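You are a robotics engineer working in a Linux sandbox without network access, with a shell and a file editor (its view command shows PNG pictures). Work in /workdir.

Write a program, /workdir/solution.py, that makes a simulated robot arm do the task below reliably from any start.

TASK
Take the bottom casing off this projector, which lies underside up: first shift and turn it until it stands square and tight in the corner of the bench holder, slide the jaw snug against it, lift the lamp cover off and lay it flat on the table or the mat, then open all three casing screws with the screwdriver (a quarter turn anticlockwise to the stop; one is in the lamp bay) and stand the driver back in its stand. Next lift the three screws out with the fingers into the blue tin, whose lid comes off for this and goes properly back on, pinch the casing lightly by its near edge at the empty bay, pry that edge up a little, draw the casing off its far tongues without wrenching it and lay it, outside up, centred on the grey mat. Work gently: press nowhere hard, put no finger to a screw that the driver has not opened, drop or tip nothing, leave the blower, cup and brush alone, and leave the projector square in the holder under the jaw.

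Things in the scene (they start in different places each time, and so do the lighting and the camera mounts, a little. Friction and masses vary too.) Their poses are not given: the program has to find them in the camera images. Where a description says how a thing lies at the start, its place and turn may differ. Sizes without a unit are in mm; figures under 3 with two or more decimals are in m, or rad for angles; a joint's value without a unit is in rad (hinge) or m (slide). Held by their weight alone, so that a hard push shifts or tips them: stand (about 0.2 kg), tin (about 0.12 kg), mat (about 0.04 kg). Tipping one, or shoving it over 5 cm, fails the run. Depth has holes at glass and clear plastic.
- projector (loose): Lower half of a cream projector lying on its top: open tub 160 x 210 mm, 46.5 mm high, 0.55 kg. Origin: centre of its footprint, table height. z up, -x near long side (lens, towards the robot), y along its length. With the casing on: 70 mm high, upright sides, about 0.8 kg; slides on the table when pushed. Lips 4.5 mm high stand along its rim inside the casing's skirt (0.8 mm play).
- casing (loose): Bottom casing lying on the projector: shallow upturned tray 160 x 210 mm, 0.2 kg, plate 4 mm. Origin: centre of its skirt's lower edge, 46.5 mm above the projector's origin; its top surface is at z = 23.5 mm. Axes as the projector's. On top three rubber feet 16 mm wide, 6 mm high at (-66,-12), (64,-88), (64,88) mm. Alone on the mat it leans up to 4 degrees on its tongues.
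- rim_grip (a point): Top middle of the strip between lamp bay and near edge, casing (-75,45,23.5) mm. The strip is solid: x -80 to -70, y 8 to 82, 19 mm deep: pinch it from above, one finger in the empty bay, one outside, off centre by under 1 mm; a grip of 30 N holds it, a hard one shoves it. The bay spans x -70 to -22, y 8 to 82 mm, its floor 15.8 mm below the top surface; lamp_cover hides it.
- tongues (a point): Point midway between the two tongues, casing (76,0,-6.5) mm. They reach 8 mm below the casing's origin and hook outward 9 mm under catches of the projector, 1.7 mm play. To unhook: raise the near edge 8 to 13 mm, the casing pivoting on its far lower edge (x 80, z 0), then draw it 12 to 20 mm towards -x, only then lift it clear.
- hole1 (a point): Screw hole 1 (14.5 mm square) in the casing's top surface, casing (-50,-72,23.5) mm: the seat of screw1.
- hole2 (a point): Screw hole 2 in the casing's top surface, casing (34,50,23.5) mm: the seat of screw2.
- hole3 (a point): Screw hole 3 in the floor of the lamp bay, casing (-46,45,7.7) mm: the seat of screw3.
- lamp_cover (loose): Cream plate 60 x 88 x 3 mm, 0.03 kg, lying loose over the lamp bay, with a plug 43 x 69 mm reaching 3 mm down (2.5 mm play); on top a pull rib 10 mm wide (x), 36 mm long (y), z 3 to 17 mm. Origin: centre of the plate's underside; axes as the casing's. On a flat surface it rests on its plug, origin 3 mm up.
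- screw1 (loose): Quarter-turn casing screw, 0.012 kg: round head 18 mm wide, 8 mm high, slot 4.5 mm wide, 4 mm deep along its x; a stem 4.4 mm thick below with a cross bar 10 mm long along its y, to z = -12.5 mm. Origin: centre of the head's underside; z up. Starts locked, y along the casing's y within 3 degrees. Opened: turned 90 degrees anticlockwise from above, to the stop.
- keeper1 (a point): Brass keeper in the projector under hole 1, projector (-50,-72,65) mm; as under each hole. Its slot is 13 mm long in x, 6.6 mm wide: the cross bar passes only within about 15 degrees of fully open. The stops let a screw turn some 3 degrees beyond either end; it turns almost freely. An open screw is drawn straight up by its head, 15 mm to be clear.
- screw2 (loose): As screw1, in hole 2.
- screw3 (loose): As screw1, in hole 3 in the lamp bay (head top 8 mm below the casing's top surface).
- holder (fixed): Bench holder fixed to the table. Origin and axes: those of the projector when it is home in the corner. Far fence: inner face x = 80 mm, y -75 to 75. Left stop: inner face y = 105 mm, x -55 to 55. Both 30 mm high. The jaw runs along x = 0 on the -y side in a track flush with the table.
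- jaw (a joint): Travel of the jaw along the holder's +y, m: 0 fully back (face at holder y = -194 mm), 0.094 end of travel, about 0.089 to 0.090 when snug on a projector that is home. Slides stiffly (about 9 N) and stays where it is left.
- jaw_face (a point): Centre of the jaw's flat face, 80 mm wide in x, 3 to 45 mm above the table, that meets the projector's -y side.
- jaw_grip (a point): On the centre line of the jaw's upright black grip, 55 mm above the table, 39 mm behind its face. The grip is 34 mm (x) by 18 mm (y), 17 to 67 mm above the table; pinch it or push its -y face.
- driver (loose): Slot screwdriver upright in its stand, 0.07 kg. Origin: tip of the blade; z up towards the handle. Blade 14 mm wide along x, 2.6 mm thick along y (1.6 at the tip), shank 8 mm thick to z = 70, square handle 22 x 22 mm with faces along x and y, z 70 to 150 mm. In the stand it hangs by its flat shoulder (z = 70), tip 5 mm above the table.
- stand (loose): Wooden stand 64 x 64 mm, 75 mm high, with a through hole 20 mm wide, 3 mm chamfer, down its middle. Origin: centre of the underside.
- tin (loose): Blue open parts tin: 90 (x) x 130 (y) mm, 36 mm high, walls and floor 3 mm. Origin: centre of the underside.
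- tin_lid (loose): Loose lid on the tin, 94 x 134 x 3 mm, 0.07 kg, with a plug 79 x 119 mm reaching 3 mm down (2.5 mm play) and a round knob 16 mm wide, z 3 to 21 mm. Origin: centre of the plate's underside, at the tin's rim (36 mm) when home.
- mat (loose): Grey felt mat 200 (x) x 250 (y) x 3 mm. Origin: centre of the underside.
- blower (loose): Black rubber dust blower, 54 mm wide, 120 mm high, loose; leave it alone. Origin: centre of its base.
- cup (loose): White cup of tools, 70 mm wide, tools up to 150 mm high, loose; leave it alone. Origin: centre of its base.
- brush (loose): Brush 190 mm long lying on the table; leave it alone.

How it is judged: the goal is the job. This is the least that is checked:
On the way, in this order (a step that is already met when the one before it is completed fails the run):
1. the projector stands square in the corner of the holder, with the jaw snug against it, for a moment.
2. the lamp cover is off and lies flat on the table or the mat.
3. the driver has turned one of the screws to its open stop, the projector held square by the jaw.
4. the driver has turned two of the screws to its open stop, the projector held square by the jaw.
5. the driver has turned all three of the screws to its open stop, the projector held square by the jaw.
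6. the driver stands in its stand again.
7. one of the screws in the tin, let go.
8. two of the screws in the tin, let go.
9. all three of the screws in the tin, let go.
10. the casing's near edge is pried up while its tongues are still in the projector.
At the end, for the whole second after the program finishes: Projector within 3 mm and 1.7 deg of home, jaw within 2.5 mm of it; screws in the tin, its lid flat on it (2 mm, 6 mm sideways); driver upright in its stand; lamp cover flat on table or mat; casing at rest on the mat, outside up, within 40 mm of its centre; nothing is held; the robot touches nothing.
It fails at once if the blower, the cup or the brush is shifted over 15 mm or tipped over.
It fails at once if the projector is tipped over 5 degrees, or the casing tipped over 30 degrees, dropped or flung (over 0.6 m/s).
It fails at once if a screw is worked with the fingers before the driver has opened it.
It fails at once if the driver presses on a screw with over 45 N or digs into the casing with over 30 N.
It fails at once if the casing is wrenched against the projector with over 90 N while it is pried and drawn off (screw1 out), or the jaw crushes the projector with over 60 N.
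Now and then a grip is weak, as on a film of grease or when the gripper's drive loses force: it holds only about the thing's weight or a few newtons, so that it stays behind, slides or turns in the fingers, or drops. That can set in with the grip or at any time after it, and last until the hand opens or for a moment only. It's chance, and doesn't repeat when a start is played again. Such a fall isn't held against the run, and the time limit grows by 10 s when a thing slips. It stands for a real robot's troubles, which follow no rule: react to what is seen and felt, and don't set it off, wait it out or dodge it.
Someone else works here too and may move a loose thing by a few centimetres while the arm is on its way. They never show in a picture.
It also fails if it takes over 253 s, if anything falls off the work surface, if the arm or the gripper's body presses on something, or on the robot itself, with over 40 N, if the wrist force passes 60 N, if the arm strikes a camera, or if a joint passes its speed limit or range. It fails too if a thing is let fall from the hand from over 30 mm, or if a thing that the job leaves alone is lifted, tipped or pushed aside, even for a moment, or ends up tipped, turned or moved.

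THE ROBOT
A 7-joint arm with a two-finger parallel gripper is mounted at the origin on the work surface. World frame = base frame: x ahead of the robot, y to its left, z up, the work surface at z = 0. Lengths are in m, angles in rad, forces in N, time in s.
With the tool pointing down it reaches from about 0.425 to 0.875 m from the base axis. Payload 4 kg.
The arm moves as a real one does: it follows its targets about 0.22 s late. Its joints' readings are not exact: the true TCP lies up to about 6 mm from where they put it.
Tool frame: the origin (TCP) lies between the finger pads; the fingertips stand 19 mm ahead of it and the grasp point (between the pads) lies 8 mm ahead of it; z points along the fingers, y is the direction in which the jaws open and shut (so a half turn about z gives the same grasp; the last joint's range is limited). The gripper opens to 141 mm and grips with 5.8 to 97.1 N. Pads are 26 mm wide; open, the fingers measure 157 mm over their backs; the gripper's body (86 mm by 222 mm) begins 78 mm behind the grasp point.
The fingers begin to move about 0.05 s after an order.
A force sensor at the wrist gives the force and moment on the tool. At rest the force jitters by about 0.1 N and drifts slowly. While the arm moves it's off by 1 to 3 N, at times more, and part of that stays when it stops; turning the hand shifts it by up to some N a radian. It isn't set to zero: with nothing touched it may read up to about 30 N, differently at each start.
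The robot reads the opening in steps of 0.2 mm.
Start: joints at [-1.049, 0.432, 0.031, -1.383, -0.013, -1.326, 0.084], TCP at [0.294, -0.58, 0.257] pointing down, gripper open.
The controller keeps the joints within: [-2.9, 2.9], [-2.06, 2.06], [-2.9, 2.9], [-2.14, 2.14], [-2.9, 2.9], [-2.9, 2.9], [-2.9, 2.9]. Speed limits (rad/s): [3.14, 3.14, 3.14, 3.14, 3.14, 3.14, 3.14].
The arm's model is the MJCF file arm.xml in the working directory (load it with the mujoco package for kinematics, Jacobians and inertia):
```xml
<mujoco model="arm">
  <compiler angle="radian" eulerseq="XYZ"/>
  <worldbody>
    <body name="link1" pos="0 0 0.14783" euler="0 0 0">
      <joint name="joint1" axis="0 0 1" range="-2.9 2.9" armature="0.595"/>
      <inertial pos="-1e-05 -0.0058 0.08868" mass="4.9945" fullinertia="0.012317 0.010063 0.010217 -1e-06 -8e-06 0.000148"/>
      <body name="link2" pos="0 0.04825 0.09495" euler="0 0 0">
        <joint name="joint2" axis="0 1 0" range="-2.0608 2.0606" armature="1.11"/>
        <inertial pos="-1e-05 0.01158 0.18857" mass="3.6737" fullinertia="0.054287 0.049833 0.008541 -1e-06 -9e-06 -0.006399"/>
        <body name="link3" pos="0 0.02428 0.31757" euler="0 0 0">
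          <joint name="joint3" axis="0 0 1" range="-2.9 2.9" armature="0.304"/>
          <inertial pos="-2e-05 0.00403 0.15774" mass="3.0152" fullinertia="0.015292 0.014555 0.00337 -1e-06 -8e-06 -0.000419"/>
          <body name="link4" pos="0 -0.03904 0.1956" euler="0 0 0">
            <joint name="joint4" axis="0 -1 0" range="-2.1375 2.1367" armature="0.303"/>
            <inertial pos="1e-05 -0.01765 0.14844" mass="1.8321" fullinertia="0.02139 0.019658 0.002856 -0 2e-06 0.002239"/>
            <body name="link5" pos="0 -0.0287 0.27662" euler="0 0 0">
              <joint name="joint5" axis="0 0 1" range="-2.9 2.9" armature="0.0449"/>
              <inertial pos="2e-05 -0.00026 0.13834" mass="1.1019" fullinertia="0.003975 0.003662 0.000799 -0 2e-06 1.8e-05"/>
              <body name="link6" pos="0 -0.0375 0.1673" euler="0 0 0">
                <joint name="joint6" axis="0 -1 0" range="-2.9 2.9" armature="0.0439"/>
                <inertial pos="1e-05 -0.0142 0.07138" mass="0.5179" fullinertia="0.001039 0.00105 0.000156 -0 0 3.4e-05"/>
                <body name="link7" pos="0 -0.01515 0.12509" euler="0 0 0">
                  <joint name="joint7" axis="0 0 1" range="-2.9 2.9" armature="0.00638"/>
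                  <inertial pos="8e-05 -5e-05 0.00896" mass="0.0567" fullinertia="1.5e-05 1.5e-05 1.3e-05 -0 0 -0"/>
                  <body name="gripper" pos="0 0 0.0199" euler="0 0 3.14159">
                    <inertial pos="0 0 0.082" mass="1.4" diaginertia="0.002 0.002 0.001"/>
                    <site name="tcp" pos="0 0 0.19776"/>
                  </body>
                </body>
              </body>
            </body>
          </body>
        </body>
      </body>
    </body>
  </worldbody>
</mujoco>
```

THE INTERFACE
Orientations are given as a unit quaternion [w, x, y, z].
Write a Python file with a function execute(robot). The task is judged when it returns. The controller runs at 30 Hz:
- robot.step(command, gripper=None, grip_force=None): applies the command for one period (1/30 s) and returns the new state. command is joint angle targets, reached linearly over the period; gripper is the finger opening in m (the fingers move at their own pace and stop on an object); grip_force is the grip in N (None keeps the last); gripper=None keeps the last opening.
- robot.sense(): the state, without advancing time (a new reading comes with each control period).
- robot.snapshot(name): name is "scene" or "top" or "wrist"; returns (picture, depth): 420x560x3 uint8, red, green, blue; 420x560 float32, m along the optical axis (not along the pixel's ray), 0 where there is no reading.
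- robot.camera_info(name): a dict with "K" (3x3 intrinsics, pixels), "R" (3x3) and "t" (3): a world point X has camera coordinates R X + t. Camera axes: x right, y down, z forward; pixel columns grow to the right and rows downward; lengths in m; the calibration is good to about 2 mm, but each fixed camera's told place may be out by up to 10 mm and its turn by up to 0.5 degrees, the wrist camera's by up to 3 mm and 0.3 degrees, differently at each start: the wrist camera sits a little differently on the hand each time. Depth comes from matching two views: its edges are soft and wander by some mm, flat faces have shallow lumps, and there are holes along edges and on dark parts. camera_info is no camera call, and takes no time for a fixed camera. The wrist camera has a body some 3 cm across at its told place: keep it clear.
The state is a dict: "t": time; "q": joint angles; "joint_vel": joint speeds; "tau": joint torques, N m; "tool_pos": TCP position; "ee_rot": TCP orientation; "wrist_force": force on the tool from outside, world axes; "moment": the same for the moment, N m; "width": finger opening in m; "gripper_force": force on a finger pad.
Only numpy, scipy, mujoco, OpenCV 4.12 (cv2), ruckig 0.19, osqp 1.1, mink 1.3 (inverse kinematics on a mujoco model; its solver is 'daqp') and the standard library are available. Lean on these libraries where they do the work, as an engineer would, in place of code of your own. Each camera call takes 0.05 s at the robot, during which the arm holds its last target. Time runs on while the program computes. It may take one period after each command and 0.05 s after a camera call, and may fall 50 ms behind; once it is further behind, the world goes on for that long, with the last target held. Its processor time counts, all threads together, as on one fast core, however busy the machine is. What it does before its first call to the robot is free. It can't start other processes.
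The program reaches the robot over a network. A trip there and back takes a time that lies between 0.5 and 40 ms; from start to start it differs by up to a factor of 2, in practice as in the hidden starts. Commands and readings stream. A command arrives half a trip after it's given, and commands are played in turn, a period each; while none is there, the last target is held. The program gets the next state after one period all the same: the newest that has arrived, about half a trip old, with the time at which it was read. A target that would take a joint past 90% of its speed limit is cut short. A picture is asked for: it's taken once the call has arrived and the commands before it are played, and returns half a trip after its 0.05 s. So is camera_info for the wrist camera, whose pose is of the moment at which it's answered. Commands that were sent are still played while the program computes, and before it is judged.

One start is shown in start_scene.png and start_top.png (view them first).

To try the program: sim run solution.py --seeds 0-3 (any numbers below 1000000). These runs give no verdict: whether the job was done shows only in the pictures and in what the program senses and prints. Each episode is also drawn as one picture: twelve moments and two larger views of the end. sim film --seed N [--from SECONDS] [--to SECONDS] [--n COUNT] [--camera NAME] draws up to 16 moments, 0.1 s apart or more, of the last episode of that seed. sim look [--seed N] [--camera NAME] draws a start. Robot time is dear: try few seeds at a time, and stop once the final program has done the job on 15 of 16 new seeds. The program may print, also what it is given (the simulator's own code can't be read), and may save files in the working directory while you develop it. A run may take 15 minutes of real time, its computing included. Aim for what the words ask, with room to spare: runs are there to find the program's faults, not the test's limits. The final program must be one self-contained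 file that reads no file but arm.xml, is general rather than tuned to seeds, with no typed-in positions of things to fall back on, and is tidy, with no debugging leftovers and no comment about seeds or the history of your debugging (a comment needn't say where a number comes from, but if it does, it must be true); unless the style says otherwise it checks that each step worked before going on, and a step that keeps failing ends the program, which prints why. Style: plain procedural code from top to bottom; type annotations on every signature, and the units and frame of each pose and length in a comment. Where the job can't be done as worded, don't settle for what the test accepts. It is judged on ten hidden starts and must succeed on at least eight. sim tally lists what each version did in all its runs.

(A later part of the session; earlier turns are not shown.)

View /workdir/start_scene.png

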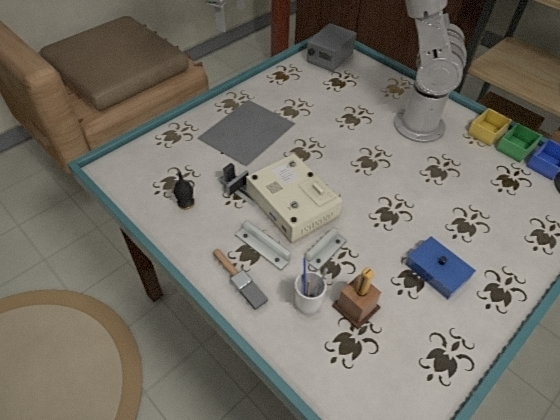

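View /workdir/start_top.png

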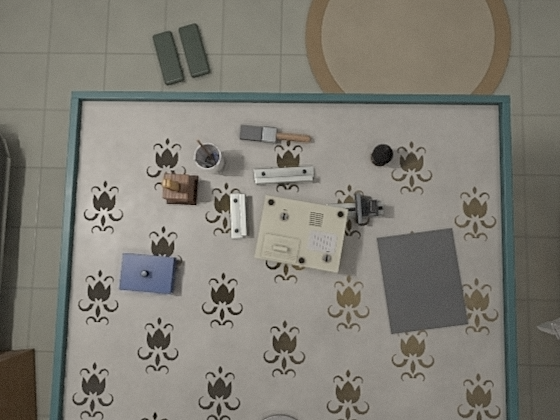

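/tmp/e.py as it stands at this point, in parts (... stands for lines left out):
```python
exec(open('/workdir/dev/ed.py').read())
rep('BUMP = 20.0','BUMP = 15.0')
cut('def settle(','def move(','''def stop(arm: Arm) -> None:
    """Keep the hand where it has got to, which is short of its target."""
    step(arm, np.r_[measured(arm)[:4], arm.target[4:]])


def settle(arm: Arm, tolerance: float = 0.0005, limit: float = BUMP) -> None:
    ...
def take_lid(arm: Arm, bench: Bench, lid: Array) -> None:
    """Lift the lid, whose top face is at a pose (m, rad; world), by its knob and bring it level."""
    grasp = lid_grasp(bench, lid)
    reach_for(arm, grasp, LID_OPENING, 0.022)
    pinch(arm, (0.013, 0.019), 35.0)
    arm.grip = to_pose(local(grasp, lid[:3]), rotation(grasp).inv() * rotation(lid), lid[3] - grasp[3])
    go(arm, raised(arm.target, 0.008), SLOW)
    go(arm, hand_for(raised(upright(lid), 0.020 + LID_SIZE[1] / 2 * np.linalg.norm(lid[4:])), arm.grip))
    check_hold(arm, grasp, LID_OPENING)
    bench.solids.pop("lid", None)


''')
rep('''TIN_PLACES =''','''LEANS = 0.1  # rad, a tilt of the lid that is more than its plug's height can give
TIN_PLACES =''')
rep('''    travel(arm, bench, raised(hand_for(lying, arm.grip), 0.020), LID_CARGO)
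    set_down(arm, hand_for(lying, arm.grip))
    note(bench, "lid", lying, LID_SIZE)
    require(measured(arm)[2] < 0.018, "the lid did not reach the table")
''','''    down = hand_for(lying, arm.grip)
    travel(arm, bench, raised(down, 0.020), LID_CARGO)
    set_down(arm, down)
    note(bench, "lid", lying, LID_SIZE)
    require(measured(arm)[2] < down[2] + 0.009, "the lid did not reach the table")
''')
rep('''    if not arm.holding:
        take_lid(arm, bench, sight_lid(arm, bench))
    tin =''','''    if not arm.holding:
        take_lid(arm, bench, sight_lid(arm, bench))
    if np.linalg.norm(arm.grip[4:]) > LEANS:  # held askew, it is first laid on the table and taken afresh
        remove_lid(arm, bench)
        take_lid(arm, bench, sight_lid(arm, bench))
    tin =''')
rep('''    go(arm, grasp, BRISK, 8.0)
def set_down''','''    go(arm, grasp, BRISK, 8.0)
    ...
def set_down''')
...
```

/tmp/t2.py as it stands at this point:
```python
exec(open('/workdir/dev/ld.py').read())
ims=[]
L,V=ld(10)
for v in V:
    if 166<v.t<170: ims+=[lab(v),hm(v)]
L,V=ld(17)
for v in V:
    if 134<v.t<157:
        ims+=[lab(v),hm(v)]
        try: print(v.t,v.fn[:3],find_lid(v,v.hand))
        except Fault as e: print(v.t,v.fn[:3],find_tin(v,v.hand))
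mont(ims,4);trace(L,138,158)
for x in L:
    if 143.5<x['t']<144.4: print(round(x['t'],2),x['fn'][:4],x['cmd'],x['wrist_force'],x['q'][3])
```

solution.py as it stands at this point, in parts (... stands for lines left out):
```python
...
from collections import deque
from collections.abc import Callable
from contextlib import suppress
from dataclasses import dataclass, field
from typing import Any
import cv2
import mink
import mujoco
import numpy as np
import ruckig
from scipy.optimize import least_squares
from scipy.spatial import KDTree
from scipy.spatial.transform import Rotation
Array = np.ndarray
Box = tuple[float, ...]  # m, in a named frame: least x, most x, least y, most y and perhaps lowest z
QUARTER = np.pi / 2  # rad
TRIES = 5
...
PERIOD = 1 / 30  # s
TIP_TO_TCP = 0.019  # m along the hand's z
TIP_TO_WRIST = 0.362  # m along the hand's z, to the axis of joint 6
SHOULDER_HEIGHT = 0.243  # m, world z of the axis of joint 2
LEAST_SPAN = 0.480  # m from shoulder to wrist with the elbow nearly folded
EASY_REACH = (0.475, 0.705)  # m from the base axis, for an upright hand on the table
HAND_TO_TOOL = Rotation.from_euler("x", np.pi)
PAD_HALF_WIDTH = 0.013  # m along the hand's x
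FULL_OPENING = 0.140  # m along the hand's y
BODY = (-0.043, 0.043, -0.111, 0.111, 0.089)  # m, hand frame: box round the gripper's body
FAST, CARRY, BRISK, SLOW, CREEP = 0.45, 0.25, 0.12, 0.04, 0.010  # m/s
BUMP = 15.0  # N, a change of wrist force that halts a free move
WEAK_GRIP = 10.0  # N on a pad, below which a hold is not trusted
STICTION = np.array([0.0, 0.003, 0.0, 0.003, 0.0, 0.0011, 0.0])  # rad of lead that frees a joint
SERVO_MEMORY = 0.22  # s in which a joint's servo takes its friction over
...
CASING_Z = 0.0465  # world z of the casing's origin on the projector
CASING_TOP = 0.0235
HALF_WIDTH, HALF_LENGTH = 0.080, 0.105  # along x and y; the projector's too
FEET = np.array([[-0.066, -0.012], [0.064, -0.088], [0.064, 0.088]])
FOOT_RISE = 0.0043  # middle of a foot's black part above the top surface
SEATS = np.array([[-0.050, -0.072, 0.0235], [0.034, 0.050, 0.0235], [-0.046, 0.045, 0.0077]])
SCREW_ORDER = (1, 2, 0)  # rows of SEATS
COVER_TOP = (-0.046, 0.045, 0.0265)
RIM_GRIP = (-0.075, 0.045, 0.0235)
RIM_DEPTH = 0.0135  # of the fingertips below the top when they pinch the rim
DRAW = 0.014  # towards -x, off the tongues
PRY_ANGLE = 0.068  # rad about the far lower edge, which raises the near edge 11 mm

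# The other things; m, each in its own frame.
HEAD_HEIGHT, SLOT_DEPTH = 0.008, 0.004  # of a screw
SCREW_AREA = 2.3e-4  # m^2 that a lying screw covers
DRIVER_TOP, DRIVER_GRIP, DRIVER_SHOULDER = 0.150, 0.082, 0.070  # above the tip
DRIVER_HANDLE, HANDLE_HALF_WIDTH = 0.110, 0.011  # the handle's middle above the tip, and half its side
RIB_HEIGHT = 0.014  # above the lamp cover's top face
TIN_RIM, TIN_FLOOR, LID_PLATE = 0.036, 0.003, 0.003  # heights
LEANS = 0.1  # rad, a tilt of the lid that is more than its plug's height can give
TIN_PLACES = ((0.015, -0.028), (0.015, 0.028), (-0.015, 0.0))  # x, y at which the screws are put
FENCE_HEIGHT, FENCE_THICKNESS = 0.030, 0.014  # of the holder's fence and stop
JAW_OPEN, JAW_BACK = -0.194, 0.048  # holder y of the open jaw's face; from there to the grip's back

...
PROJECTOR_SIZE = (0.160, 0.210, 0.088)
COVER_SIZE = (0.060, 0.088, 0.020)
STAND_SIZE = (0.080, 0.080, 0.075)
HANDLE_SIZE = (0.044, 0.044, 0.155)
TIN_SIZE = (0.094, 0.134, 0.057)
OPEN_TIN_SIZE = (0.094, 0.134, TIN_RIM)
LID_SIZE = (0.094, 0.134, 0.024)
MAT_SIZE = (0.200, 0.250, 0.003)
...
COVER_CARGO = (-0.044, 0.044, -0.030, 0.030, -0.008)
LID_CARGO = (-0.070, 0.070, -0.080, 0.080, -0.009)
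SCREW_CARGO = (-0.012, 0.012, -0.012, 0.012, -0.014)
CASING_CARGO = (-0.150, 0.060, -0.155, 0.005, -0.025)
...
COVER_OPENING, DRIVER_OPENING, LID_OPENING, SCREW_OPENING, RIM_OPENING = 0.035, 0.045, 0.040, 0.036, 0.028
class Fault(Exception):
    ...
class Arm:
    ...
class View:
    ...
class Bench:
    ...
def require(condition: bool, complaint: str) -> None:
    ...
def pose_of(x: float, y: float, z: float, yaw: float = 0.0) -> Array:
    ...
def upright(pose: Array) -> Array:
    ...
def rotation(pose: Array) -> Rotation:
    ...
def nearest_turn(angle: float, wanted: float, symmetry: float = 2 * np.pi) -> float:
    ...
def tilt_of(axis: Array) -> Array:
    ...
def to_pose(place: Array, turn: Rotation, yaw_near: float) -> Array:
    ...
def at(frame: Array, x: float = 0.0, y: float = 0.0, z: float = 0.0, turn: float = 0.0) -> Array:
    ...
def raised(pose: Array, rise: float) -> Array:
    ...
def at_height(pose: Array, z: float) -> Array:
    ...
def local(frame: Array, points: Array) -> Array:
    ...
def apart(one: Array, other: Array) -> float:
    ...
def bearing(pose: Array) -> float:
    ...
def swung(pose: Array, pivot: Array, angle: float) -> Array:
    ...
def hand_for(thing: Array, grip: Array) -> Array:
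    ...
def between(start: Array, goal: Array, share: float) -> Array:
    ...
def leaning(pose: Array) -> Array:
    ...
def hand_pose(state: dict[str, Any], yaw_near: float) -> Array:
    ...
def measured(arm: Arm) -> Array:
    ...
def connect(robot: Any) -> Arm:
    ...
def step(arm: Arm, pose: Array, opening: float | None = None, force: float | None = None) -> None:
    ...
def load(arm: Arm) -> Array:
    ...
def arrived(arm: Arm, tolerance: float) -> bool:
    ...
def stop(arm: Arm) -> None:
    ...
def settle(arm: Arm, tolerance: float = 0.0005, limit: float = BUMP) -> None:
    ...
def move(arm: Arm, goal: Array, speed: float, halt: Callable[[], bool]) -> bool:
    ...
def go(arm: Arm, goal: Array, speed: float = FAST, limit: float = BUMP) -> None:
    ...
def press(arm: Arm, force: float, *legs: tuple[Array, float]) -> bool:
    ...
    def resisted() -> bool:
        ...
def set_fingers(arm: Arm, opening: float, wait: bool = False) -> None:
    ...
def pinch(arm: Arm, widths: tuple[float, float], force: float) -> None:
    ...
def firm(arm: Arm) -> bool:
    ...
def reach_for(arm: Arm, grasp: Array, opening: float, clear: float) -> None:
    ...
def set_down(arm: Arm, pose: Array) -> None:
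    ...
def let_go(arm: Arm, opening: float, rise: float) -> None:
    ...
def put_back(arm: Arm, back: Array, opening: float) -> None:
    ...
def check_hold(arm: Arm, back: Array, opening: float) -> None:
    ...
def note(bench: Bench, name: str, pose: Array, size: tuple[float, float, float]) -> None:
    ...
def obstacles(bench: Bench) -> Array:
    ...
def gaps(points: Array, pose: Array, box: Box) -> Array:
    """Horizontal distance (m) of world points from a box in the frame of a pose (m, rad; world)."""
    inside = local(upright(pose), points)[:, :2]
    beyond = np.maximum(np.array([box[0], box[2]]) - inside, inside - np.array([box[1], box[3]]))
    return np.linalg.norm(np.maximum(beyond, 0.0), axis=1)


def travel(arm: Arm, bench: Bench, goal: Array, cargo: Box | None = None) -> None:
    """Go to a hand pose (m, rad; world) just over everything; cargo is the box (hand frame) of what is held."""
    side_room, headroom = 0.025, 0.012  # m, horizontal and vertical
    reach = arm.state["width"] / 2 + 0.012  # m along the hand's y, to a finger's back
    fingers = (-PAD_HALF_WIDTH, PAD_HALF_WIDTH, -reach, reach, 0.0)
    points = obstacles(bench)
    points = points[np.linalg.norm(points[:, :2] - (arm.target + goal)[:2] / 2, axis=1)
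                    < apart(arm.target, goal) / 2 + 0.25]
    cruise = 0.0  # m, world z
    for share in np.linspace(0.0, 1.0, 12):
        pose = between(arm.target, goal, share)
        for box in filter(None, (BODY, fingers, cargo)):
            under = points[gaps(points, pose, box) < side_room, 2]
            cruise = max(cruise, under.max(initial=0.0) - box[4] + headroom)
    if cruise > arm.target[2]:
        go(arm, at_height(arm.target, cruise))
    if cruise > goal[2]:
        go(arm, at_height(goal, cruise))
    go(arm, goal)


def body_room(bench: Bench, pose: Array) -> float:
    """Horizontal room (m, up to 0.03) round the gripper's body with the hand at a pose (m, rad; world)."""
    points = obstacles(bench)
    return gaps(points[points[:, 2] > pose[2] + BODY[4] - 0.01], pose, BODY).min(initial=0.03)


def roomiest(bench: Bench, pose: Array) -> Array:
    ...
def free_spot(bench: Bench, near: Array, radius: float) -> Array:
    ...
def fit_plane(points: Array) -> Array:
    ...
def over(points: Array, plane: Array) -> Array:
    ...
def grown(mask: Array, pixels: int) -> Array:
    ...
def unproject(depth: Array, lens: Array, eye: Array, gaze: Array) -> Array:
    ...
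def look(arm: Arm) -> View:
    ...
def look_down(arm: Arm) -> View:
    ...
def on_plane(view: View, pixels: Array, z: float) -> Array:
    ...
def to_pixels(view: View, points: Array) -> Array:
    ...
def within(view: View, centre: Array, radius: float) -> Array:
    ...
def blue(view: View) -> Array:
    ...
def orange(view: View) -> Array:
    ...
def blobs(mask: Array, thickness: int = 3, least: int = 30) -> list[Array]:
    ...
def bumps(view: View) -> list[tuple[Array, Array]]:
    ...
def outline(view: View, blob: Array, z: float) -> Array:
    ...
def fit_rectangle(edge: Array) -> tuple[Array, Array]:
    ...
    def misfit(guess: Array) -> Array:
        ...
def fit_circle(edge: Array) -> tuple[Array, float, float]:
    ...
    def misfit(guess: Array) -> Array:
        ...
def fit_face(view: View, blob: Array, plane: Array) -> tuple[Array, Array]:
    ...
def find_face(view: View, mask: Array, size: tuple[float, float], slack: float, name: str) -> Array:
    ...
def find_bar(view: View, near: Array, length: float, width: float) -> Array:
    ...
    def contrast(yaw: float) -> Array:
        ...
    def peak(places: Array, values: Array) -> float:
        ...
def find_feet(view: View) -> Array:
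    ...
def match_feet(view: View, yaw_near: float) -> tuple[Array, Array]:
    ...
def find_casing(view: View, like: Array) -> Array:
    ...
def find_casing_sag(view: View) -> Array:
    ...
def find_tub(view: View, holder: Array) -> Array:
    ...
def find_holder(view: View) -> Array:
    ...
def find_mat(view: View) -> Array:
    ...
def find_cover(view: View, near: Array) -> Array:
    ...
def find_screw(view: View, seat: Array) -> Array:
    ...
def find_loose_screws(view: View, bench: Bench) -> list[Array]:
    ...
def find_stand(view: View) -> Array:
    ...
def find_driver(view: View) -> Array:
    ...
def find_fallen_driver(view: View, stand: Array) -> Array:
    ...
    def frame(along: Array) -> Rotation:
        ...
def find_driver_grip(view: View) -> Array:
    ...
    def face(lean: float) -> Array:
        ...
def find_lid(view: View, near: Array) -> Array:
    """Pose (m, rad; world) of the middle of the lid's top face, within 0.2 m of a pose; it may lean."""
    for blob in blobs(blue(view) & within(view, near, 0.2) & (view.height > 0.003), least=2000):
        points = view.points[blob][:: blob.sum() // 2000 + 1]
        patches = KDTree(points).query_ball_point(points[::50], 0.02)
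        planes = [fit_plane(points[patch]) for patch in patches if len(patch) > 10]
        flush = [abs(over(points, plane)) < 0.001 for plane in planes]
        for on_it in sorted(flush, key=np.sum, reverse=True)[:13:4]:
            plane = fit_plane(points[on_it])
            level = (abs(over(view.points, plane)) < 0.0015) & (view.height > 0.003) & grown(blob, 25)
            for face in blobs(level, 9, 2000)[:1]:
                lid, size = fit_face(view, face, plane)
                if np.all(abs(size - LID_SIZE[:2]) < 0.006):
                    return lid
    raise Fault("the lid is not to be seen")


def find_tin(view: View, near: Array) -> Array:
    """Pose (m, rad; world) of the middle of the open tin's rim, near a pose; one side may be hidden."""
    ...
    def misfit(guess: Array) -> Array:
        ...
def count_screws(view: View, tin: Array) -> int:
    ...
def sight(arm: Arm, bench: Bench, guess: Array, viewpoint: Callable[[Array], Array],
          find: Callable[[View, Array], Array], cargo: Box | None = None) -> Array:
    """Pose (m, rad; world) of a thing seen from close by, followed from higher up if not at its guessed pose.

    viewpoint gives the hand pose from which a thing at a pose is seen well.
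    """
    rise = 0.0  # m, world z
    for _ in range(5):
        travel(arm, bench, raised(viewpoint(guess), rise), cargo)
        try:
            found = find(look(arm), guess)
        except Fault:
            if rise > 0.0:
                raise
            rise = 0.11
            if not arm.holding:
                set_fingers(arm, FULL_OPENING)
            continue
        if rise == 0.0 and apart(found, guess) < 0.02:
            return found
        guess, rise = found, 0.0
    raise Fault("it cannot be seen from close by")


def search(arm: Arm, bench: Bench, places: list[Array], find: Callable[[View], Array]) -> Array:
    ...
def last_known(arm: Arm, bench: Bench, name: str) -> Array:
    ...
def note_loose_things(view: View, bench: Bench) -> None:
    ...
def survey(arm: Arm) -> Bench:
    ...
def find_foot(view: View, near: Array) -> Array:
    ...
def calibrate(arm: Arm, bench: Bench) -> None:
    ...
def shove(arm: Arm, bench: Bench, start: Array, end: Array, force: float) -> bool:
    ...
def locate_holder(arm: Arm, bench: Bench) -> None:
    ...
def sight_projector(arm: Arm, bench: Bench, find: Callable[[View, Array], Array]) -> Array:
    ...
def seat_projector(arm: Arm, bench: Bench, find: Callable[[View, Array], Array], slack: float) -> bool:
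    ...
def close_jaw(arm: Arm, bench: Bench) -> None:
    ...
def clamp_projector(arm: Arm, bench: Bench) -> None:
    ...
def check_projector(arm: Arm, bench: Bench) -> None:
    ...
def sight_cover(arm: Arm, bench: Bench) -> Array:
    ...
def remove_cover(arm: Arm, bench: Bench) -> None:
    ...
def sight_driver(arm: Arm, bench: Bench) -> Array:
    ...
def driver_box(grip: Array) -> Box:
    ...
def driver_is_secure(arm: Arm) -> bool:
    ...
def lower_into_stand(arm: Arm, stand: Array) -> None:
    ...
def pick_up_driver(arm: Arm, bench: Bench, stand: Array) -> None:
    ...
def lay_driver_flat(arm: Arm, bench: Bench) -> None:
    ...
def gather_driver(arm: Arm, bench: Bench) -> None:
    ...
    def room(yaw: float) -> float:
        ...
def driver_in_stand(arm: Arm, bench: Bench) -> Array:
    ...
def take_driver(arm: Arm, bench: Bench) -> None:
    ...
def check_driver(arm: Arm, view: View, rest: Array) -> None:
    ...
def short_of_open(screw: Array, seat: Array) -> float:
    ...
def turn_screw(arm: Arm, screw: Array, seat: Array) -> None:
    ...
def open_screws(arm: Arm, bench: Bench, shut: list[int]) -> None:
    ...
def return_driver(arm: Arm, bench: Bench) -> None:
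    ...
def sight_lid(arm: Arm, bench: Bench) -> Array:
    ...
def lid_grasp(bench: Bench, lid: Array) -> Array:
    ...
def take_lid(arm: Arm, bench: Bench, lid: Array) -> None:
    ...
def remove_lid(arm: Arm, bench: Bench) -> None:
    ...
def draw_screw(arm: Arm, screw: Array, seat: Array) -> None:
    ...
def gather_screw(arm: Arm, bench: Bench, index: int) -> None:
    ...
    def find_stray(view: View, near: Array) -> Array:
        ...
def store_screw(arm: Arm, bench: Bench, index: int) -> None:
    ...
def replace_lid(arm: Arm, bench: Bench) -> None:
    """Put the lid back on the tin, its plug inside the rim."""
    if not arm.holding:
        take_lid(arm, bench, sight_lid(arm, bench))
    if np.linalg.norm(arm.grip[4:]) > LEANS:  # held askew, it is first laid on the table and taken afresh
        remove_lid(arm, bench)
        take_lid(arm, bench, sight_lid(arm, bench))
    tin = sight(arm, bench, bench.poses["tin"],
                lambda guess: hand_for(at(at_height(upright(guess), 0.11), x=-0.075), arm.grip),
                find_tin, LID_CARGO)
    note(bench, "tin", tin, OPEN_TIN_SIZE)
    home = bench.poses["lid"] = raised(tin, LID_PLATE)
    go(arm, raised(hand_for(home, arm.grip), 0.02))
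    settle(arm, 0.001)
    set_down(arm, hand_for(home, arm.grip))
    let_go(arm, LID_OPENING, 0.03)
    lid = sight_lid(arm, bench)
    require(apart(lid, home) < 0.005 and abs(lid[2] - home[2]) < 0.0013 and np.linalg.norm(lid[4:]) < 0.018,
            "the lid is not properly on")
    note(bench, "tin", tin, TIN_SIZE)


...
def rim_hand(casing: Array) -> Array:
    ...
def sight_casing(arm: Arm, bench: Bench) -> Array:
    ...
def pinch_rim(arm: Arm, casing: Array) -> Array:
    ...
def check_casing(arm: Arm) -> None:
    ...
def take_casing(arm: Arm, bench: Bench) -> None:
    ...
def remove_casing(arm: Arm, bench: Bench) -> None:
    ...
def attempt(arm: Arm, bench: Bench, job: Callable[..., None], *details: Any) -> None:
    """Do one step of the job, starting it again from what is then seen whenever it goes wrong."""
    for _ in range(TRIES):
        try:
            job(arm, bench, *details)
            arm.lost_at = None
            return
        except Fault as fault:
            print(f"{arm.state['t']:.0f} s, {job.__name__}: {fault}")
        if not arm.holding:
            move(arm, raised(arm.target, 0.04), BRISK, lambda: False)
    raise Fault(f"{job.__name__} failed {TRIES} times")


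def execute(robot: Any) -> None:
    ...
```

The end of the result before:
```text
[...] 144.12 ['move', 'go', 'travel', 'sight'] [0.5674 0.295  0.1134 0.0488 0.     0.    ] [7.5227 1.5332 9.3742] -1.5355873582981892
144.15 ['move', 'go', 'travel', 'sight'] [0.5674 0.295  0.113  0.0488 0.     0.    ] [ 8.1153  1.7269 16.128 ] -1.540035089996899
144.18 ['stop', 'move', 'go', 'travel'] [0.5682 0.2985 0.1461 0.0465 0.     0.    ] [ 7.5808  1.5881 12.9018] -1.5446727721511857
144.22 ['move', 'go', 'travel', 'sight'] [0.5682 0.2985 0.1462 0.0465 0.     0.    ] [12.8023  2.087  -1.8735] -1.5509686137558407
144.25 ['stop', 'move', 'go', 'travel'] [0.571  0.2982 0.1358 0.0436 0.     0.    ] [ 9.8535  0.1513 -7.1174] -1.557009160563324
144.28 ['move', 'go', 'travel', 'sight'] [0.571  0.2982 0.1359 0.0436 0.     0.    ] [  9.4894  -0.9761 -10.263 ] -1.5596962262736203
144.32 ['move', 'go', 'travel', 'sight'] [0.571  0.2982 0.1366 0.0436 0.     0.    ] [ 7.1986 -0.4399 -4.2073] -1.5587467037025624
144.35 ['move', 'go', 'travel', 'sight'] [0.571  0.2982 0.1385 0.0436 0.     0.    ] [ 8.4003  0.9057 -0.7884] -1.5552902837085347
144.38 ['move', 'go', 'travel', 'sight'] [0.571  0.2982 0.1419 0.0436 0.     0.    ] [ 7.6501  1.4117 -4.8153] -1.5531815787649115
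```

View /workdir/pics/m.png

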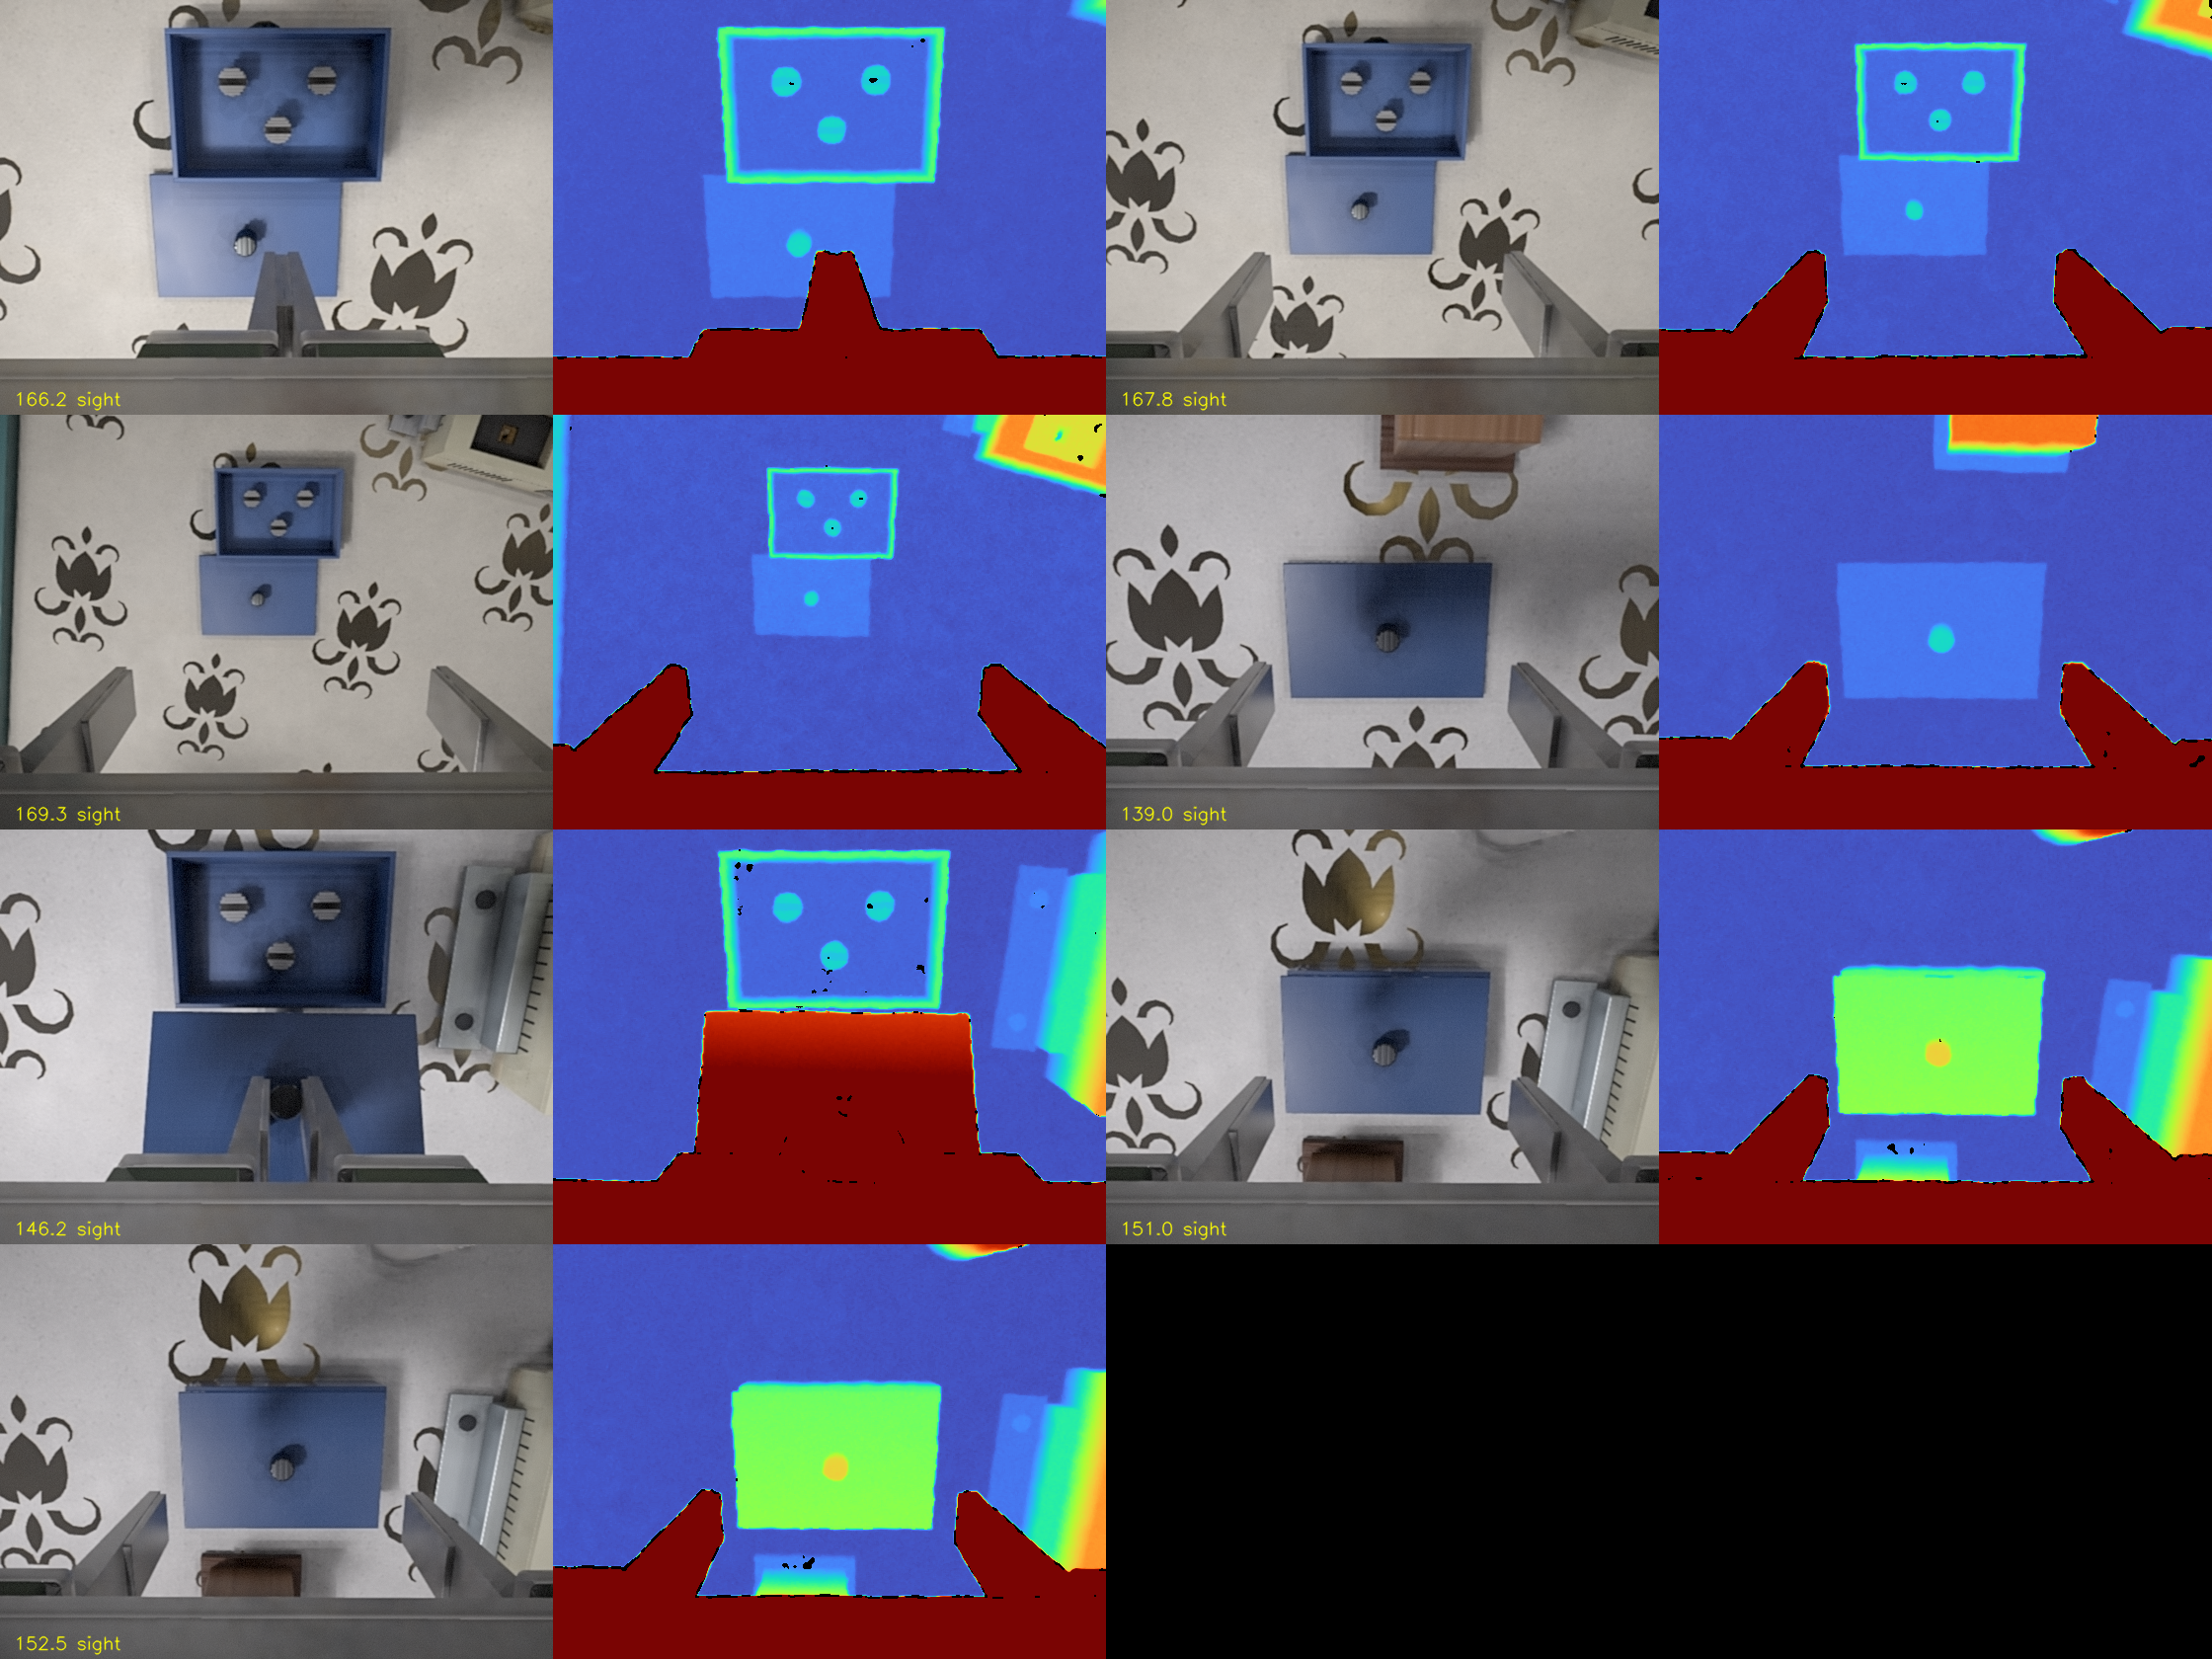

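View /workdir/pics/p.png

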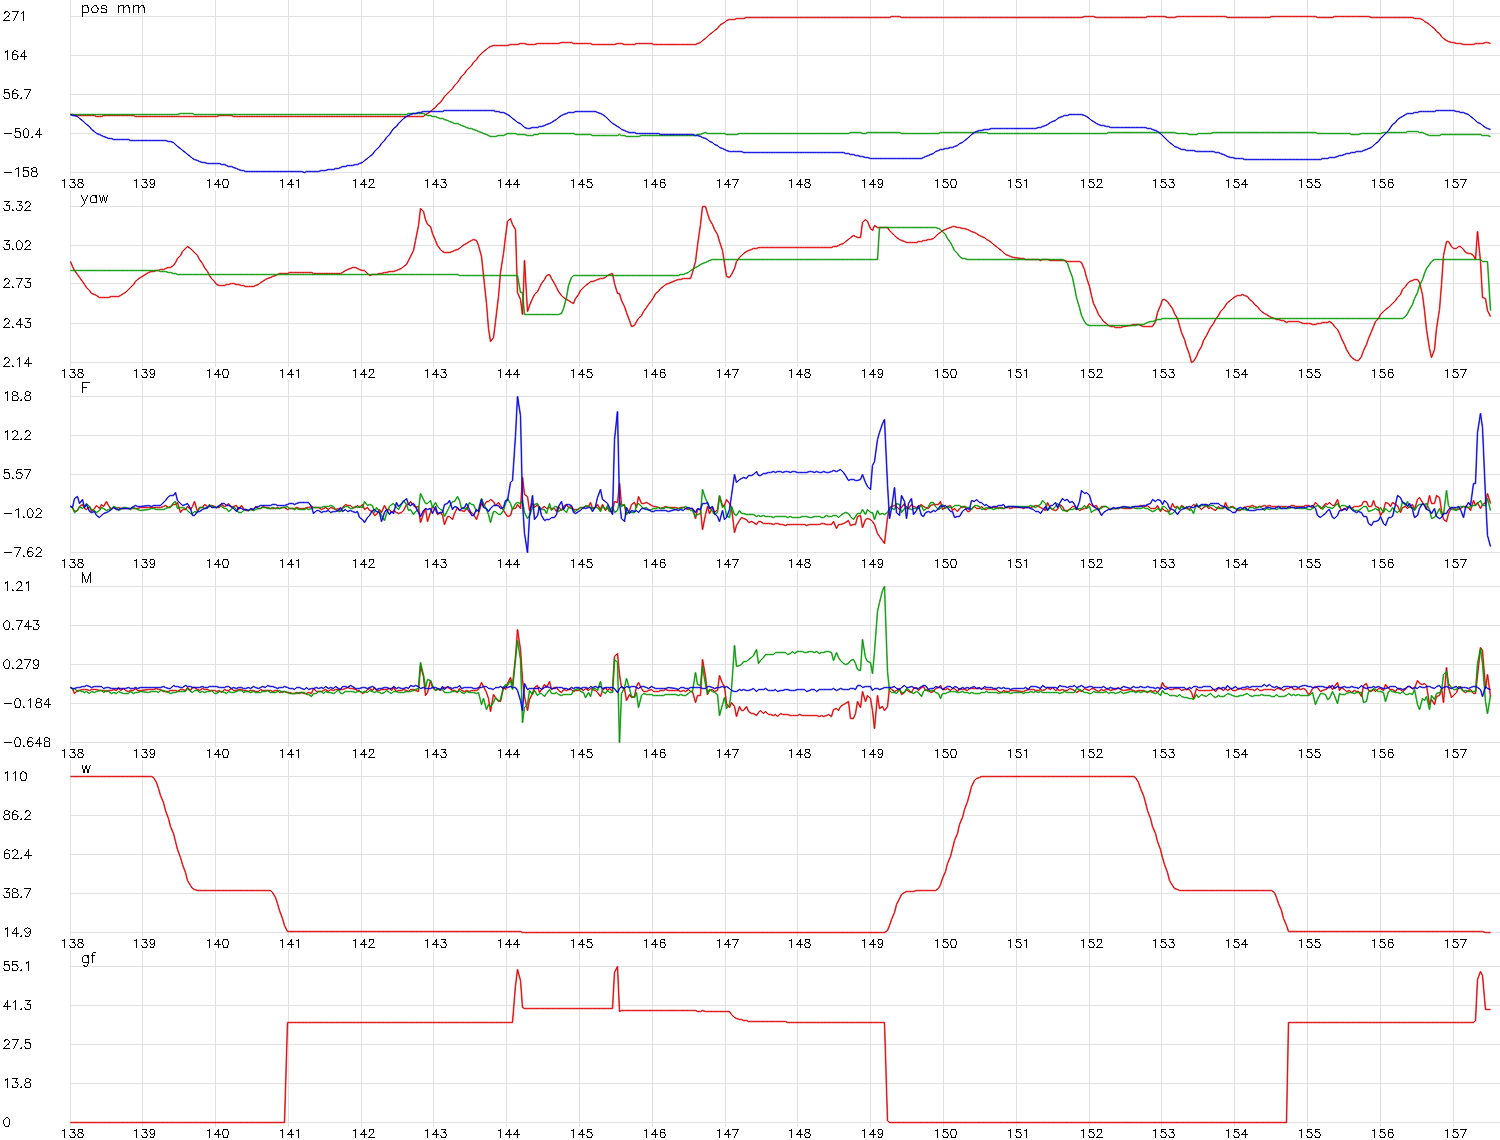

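```bash
cd /workdir && cat > /tmp/e.py <<'E'
exec(open('/workdir/dev/ed.py').read())
cut('def travel(','def body_room(','''def clear_height(arm: Arm, bench: Bench, poses: list[Array], cargo: Box | None, side_room: float) -> float:
    """World z (m) at which the hand clears all within side_room (m) at each of the poses (m, rad; world).

    cargo is the box (m; hand frame) round what is held.
    """
    headroom = 0.012  # m
    reach = arm.state["width"] / 2 + 0.012  # m along the hand's y, to a finger's back
    fingers = (-PAD_HALF_WIDTH, PAD_HALF_WIDTH, -reach, reach, 0.0)
    points = obstacles(bench)
    points = points[np.linalg.norm(points[:, :2] - (poses[0] + poses[-1])[:2] / 2, axis=1)
                    < apart(poses[0], poses[-1]) / 2 + 0.25]
    return max(points[gaps(points, pose, box) < side_room, 2].max(initial=0.0) - box[4] + headroom
               for pose in poses for box in (BODY, fingers, cargo) if box is not None)


def travel(arm: Arm, bench: Bench, goal: Array, cargo: Box | None = None) -> None:
    """Go to a hand pose (m, rad; world), no higher than it takes for the hand and its cargo to clear all."""
    way = [between(arm.target, goal, share) for share in np.linspace(0.0, 1.0, 12)]
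    cruise = clear_height(arm, bench, way, cargo, 0.025)
    if cruise > arm.target[2]:
        go(arm, at_height(arm.target, cruise))
    if cruise > goal[2]:
        go(arm, at_height(goal, cruise))
        settle(arm, 0.008)
    go(arm, goal)


''')
rep('''        travel(arm, bench, raised(viewpoint(guess), rise), cargo)
''','''        goal = raised(viewpoint(guess), rise)
        travel(arm, bench, at_height(goal, max(goal[2], clear_height(arm, bench, [goal], cargo, 0.005))), cargo)
''')
rep('''    go(arm, raised(hand_for(home, arm.grip), 0.02))
    settle(arm, 0.001)''','''    travel(arm, bench, raised(hand_for(home, arm.grip), 0.02), LID_CARGO)
    settle(arm, 0.001)''')
rep('''                if np.all(abs(size - LID_SIZE[:2]) < 0.006):
                    return lid
''','''                if np.all(abs(size - LID_SIZE[:2]) < 0.006):
                    return lid
                knob = local(lid, view.points[within(view, lid, 0.035)])  # m, from the middle of what is seen
                knob = knob[abs(knob[:, 2] - KNOB_HEIGHT) < 0.002, :2]
                if np.all(abs(size - LID_SIZE[:2]) < 0.03) and len(knob) > 50:  # the tin hides a strip of it
                    return at(lid, *np.median(knob, axis=0))
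''')
rep('''RIB_HEIGHT = 0.014  # above the lamp cover's top face''','''RIB_HEIGHT, KNOB_HEIGHT = 0.014, 0.018  # above the top faces of the lamp cover and of the lid''')
rep('''        if not arm.holding:
            move(arm, raised(arm.target, 0.04), BRISK, lambda: False)
''','''        move(arm, raised(arm.target, 0.04), BRISK, lambda: False)
''')
save()
E
python /tmp/e.py; cat > /tmp/t2.py <<'E'
exec(open('/workdir/dev/ld.py').read())
L,V=ld(10)
for v in V:
    if v.t>166:
        try: print(v.t,v.fn[:3],find_lid(v,v.hand))
        except Fault as e: print(v.t,v.fn[:3],e)
L,V=ld(16)
ims=[]
for v in V:
    if 116<v.t<140: ims+=[lab(v),hm(v)];print(v.t,v.fn[:3],v.hand)
mont(ims,4);trace(L,116,138)
for x in L:
    if 127.2<x['t']<127.6: print(round(x['t'],2),x['fn'][:5],x['cmd'],x['wrist_force'])
E
python /tmp/t2.py
```

View /workdir/pics/m.png

```text
166.2083 ['sight', 'replace_lid', 'attempt'] [ 0.3957  0.2922  0.0061  0.2033  0.0013 -0.0028]
167.8417 ['sight', 'sight_lid', 'replace_lid'] [ 0.3964  0.2918  0.0065  0.1944 -0.0007 -0.0034]
169.275 ['sight', 'sight_lid', 'replace_lid'] [ 0.397   0.2927  0.0068  0.1911 -0.0007 -0.0027]
171.3083 ['sight', 'sight_lid', 'replace_lid'] [ 0.3958  0.2915  0.0063  0.2029 -0.0001 -0.003 ]
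172.7083 ['sight', 'sight_lid', 'replace_lid'] [ 0.3974  0.2924  0.0067  0.2055 -0.0024 -0.0001]
174.8 ['sight', 'sight_lid', 'replace_lid'] [ 0.3963  0.292   0.0063  0.195  -0.0003 -0.0029]
176.3 ['sight', 'sight_lid', 'replace_lid'] [ 0.3972  0.2922  0.0069  0.2046 -0.0002 -0.0014]
178.525 ['sight', 'sight_lid', 'replace_lid'] [ 0.3962  0.2922  0.0064  0.1936 -0.0004 -0.0044]
180.0833 ['sight', 'sight_lid', 'replace_lid'] [ 0.3973  0.2923  0.0067  0.2045 -0.0003 -0.0009]
120.675 ['search', 'gather_screw', 'store_screw'] [ 0.5876  0.2546  0.2199  0.0001 -0.0001 -0.    ]
123.3917 ['sight', 'gather_screw', 'store_screw'] [ 0.6222  0.1915  0.0603 -1.5332  0.0003 -0.0002]
130.5083 ['sight', 'store_screw', 'attempt'] [0.5812 0.2787 0.0999 0.0969 0.0007 0.0003]
136.825 ['store_screw', 'attempt', 'execute'] [ 0.5566  0.0806  0.0891 -0.0112  0.0002  0.0001]
127.21 ['move', 'go', 'gather_screw', 'store_screw', 'attempt'] [ 0.619   0.1941  0.0067 -1.3855  0.      0.    ] [-2.0345 -2.4334 23.8302]
127.24 ['move', 'go', 'gather_screw', 'store_screw', 'attempt'] [ 0.619   0.1941  0.0085 -1.3855  0.      0.    ] [-2.1599 -2.3764 23.8111]
127.28 ['move', 'go', 'gather_screw', 'store_screw', 'attempt'] [ 0.619   0.1941  0.0116 -1.3855  0.      0.    ] [-2.1369 -2.2749 23.8843]
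127.31 ['move', 'go', 'gather_screw', 'store_screw', 'attempt'] [ 0.619   0.1941  0.0154 -1.3855  0.      0.    ] [-2.0946 -2.3496 23.8108]
127.34 ['move', 'go', 'gather_screw', 'store_screw', 'attempt'] [ 0.619   0.1941  0.0192 -1.3855  0.      0.    ] [-1.5411 -2.4778 21.0691]
127.38 ['move', 'go', 'gather_screw', 'store_screw', 'attempt'] [ 0.619   0.1941  0.0225 -1.3855  0.      0.    ] [-0.9065 -2.4499 16.37  ]
127.41 ['move', 'go', 'gather_screw', 'store_screw', 'attempt'] [ 0.619   0.1941  0.0247 -1.3855  0.      0.    ] [ 0.5197 -1.4413  9.9061]
127.44 ['move', 'go', 'gather_screw', 'store_screw', 'attempt'] [ 0.619   0.1941  0.0257 -1.3855  0.      0.    ] [ 3.3161 -1.0655  6.5201]
127.47 ['stop', 'move', 'go', 'gather_screw', 'store_screw'] [ 0.618   0.1945  0.0065 -1.3833  0.      0.    ] [ 3.3652 -1.2402  1.9496]
127.51 ['move', 'go', 'travel', 'sight', 'store_screw'] [ 0.618   0.1945  0.0066 -1.3833  0.      0.    ] [ 3.0642 -1.3309  2.5152]
127.54 ['move', 'go', 'travel', 'sight', 'store_screw'] [ 0.618   0.1945  0.0073 -1.3833  0.      0.    ] [ 1.2101 -2.3745  4.0765]
127.58 ['move', 'go', 'travel', 'sight', 'store_screw'] [ 0.618   0.1945  0.0092 -1.3833  0.      0.    ] [ 3.3093 -1.2841  6.7588]
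```

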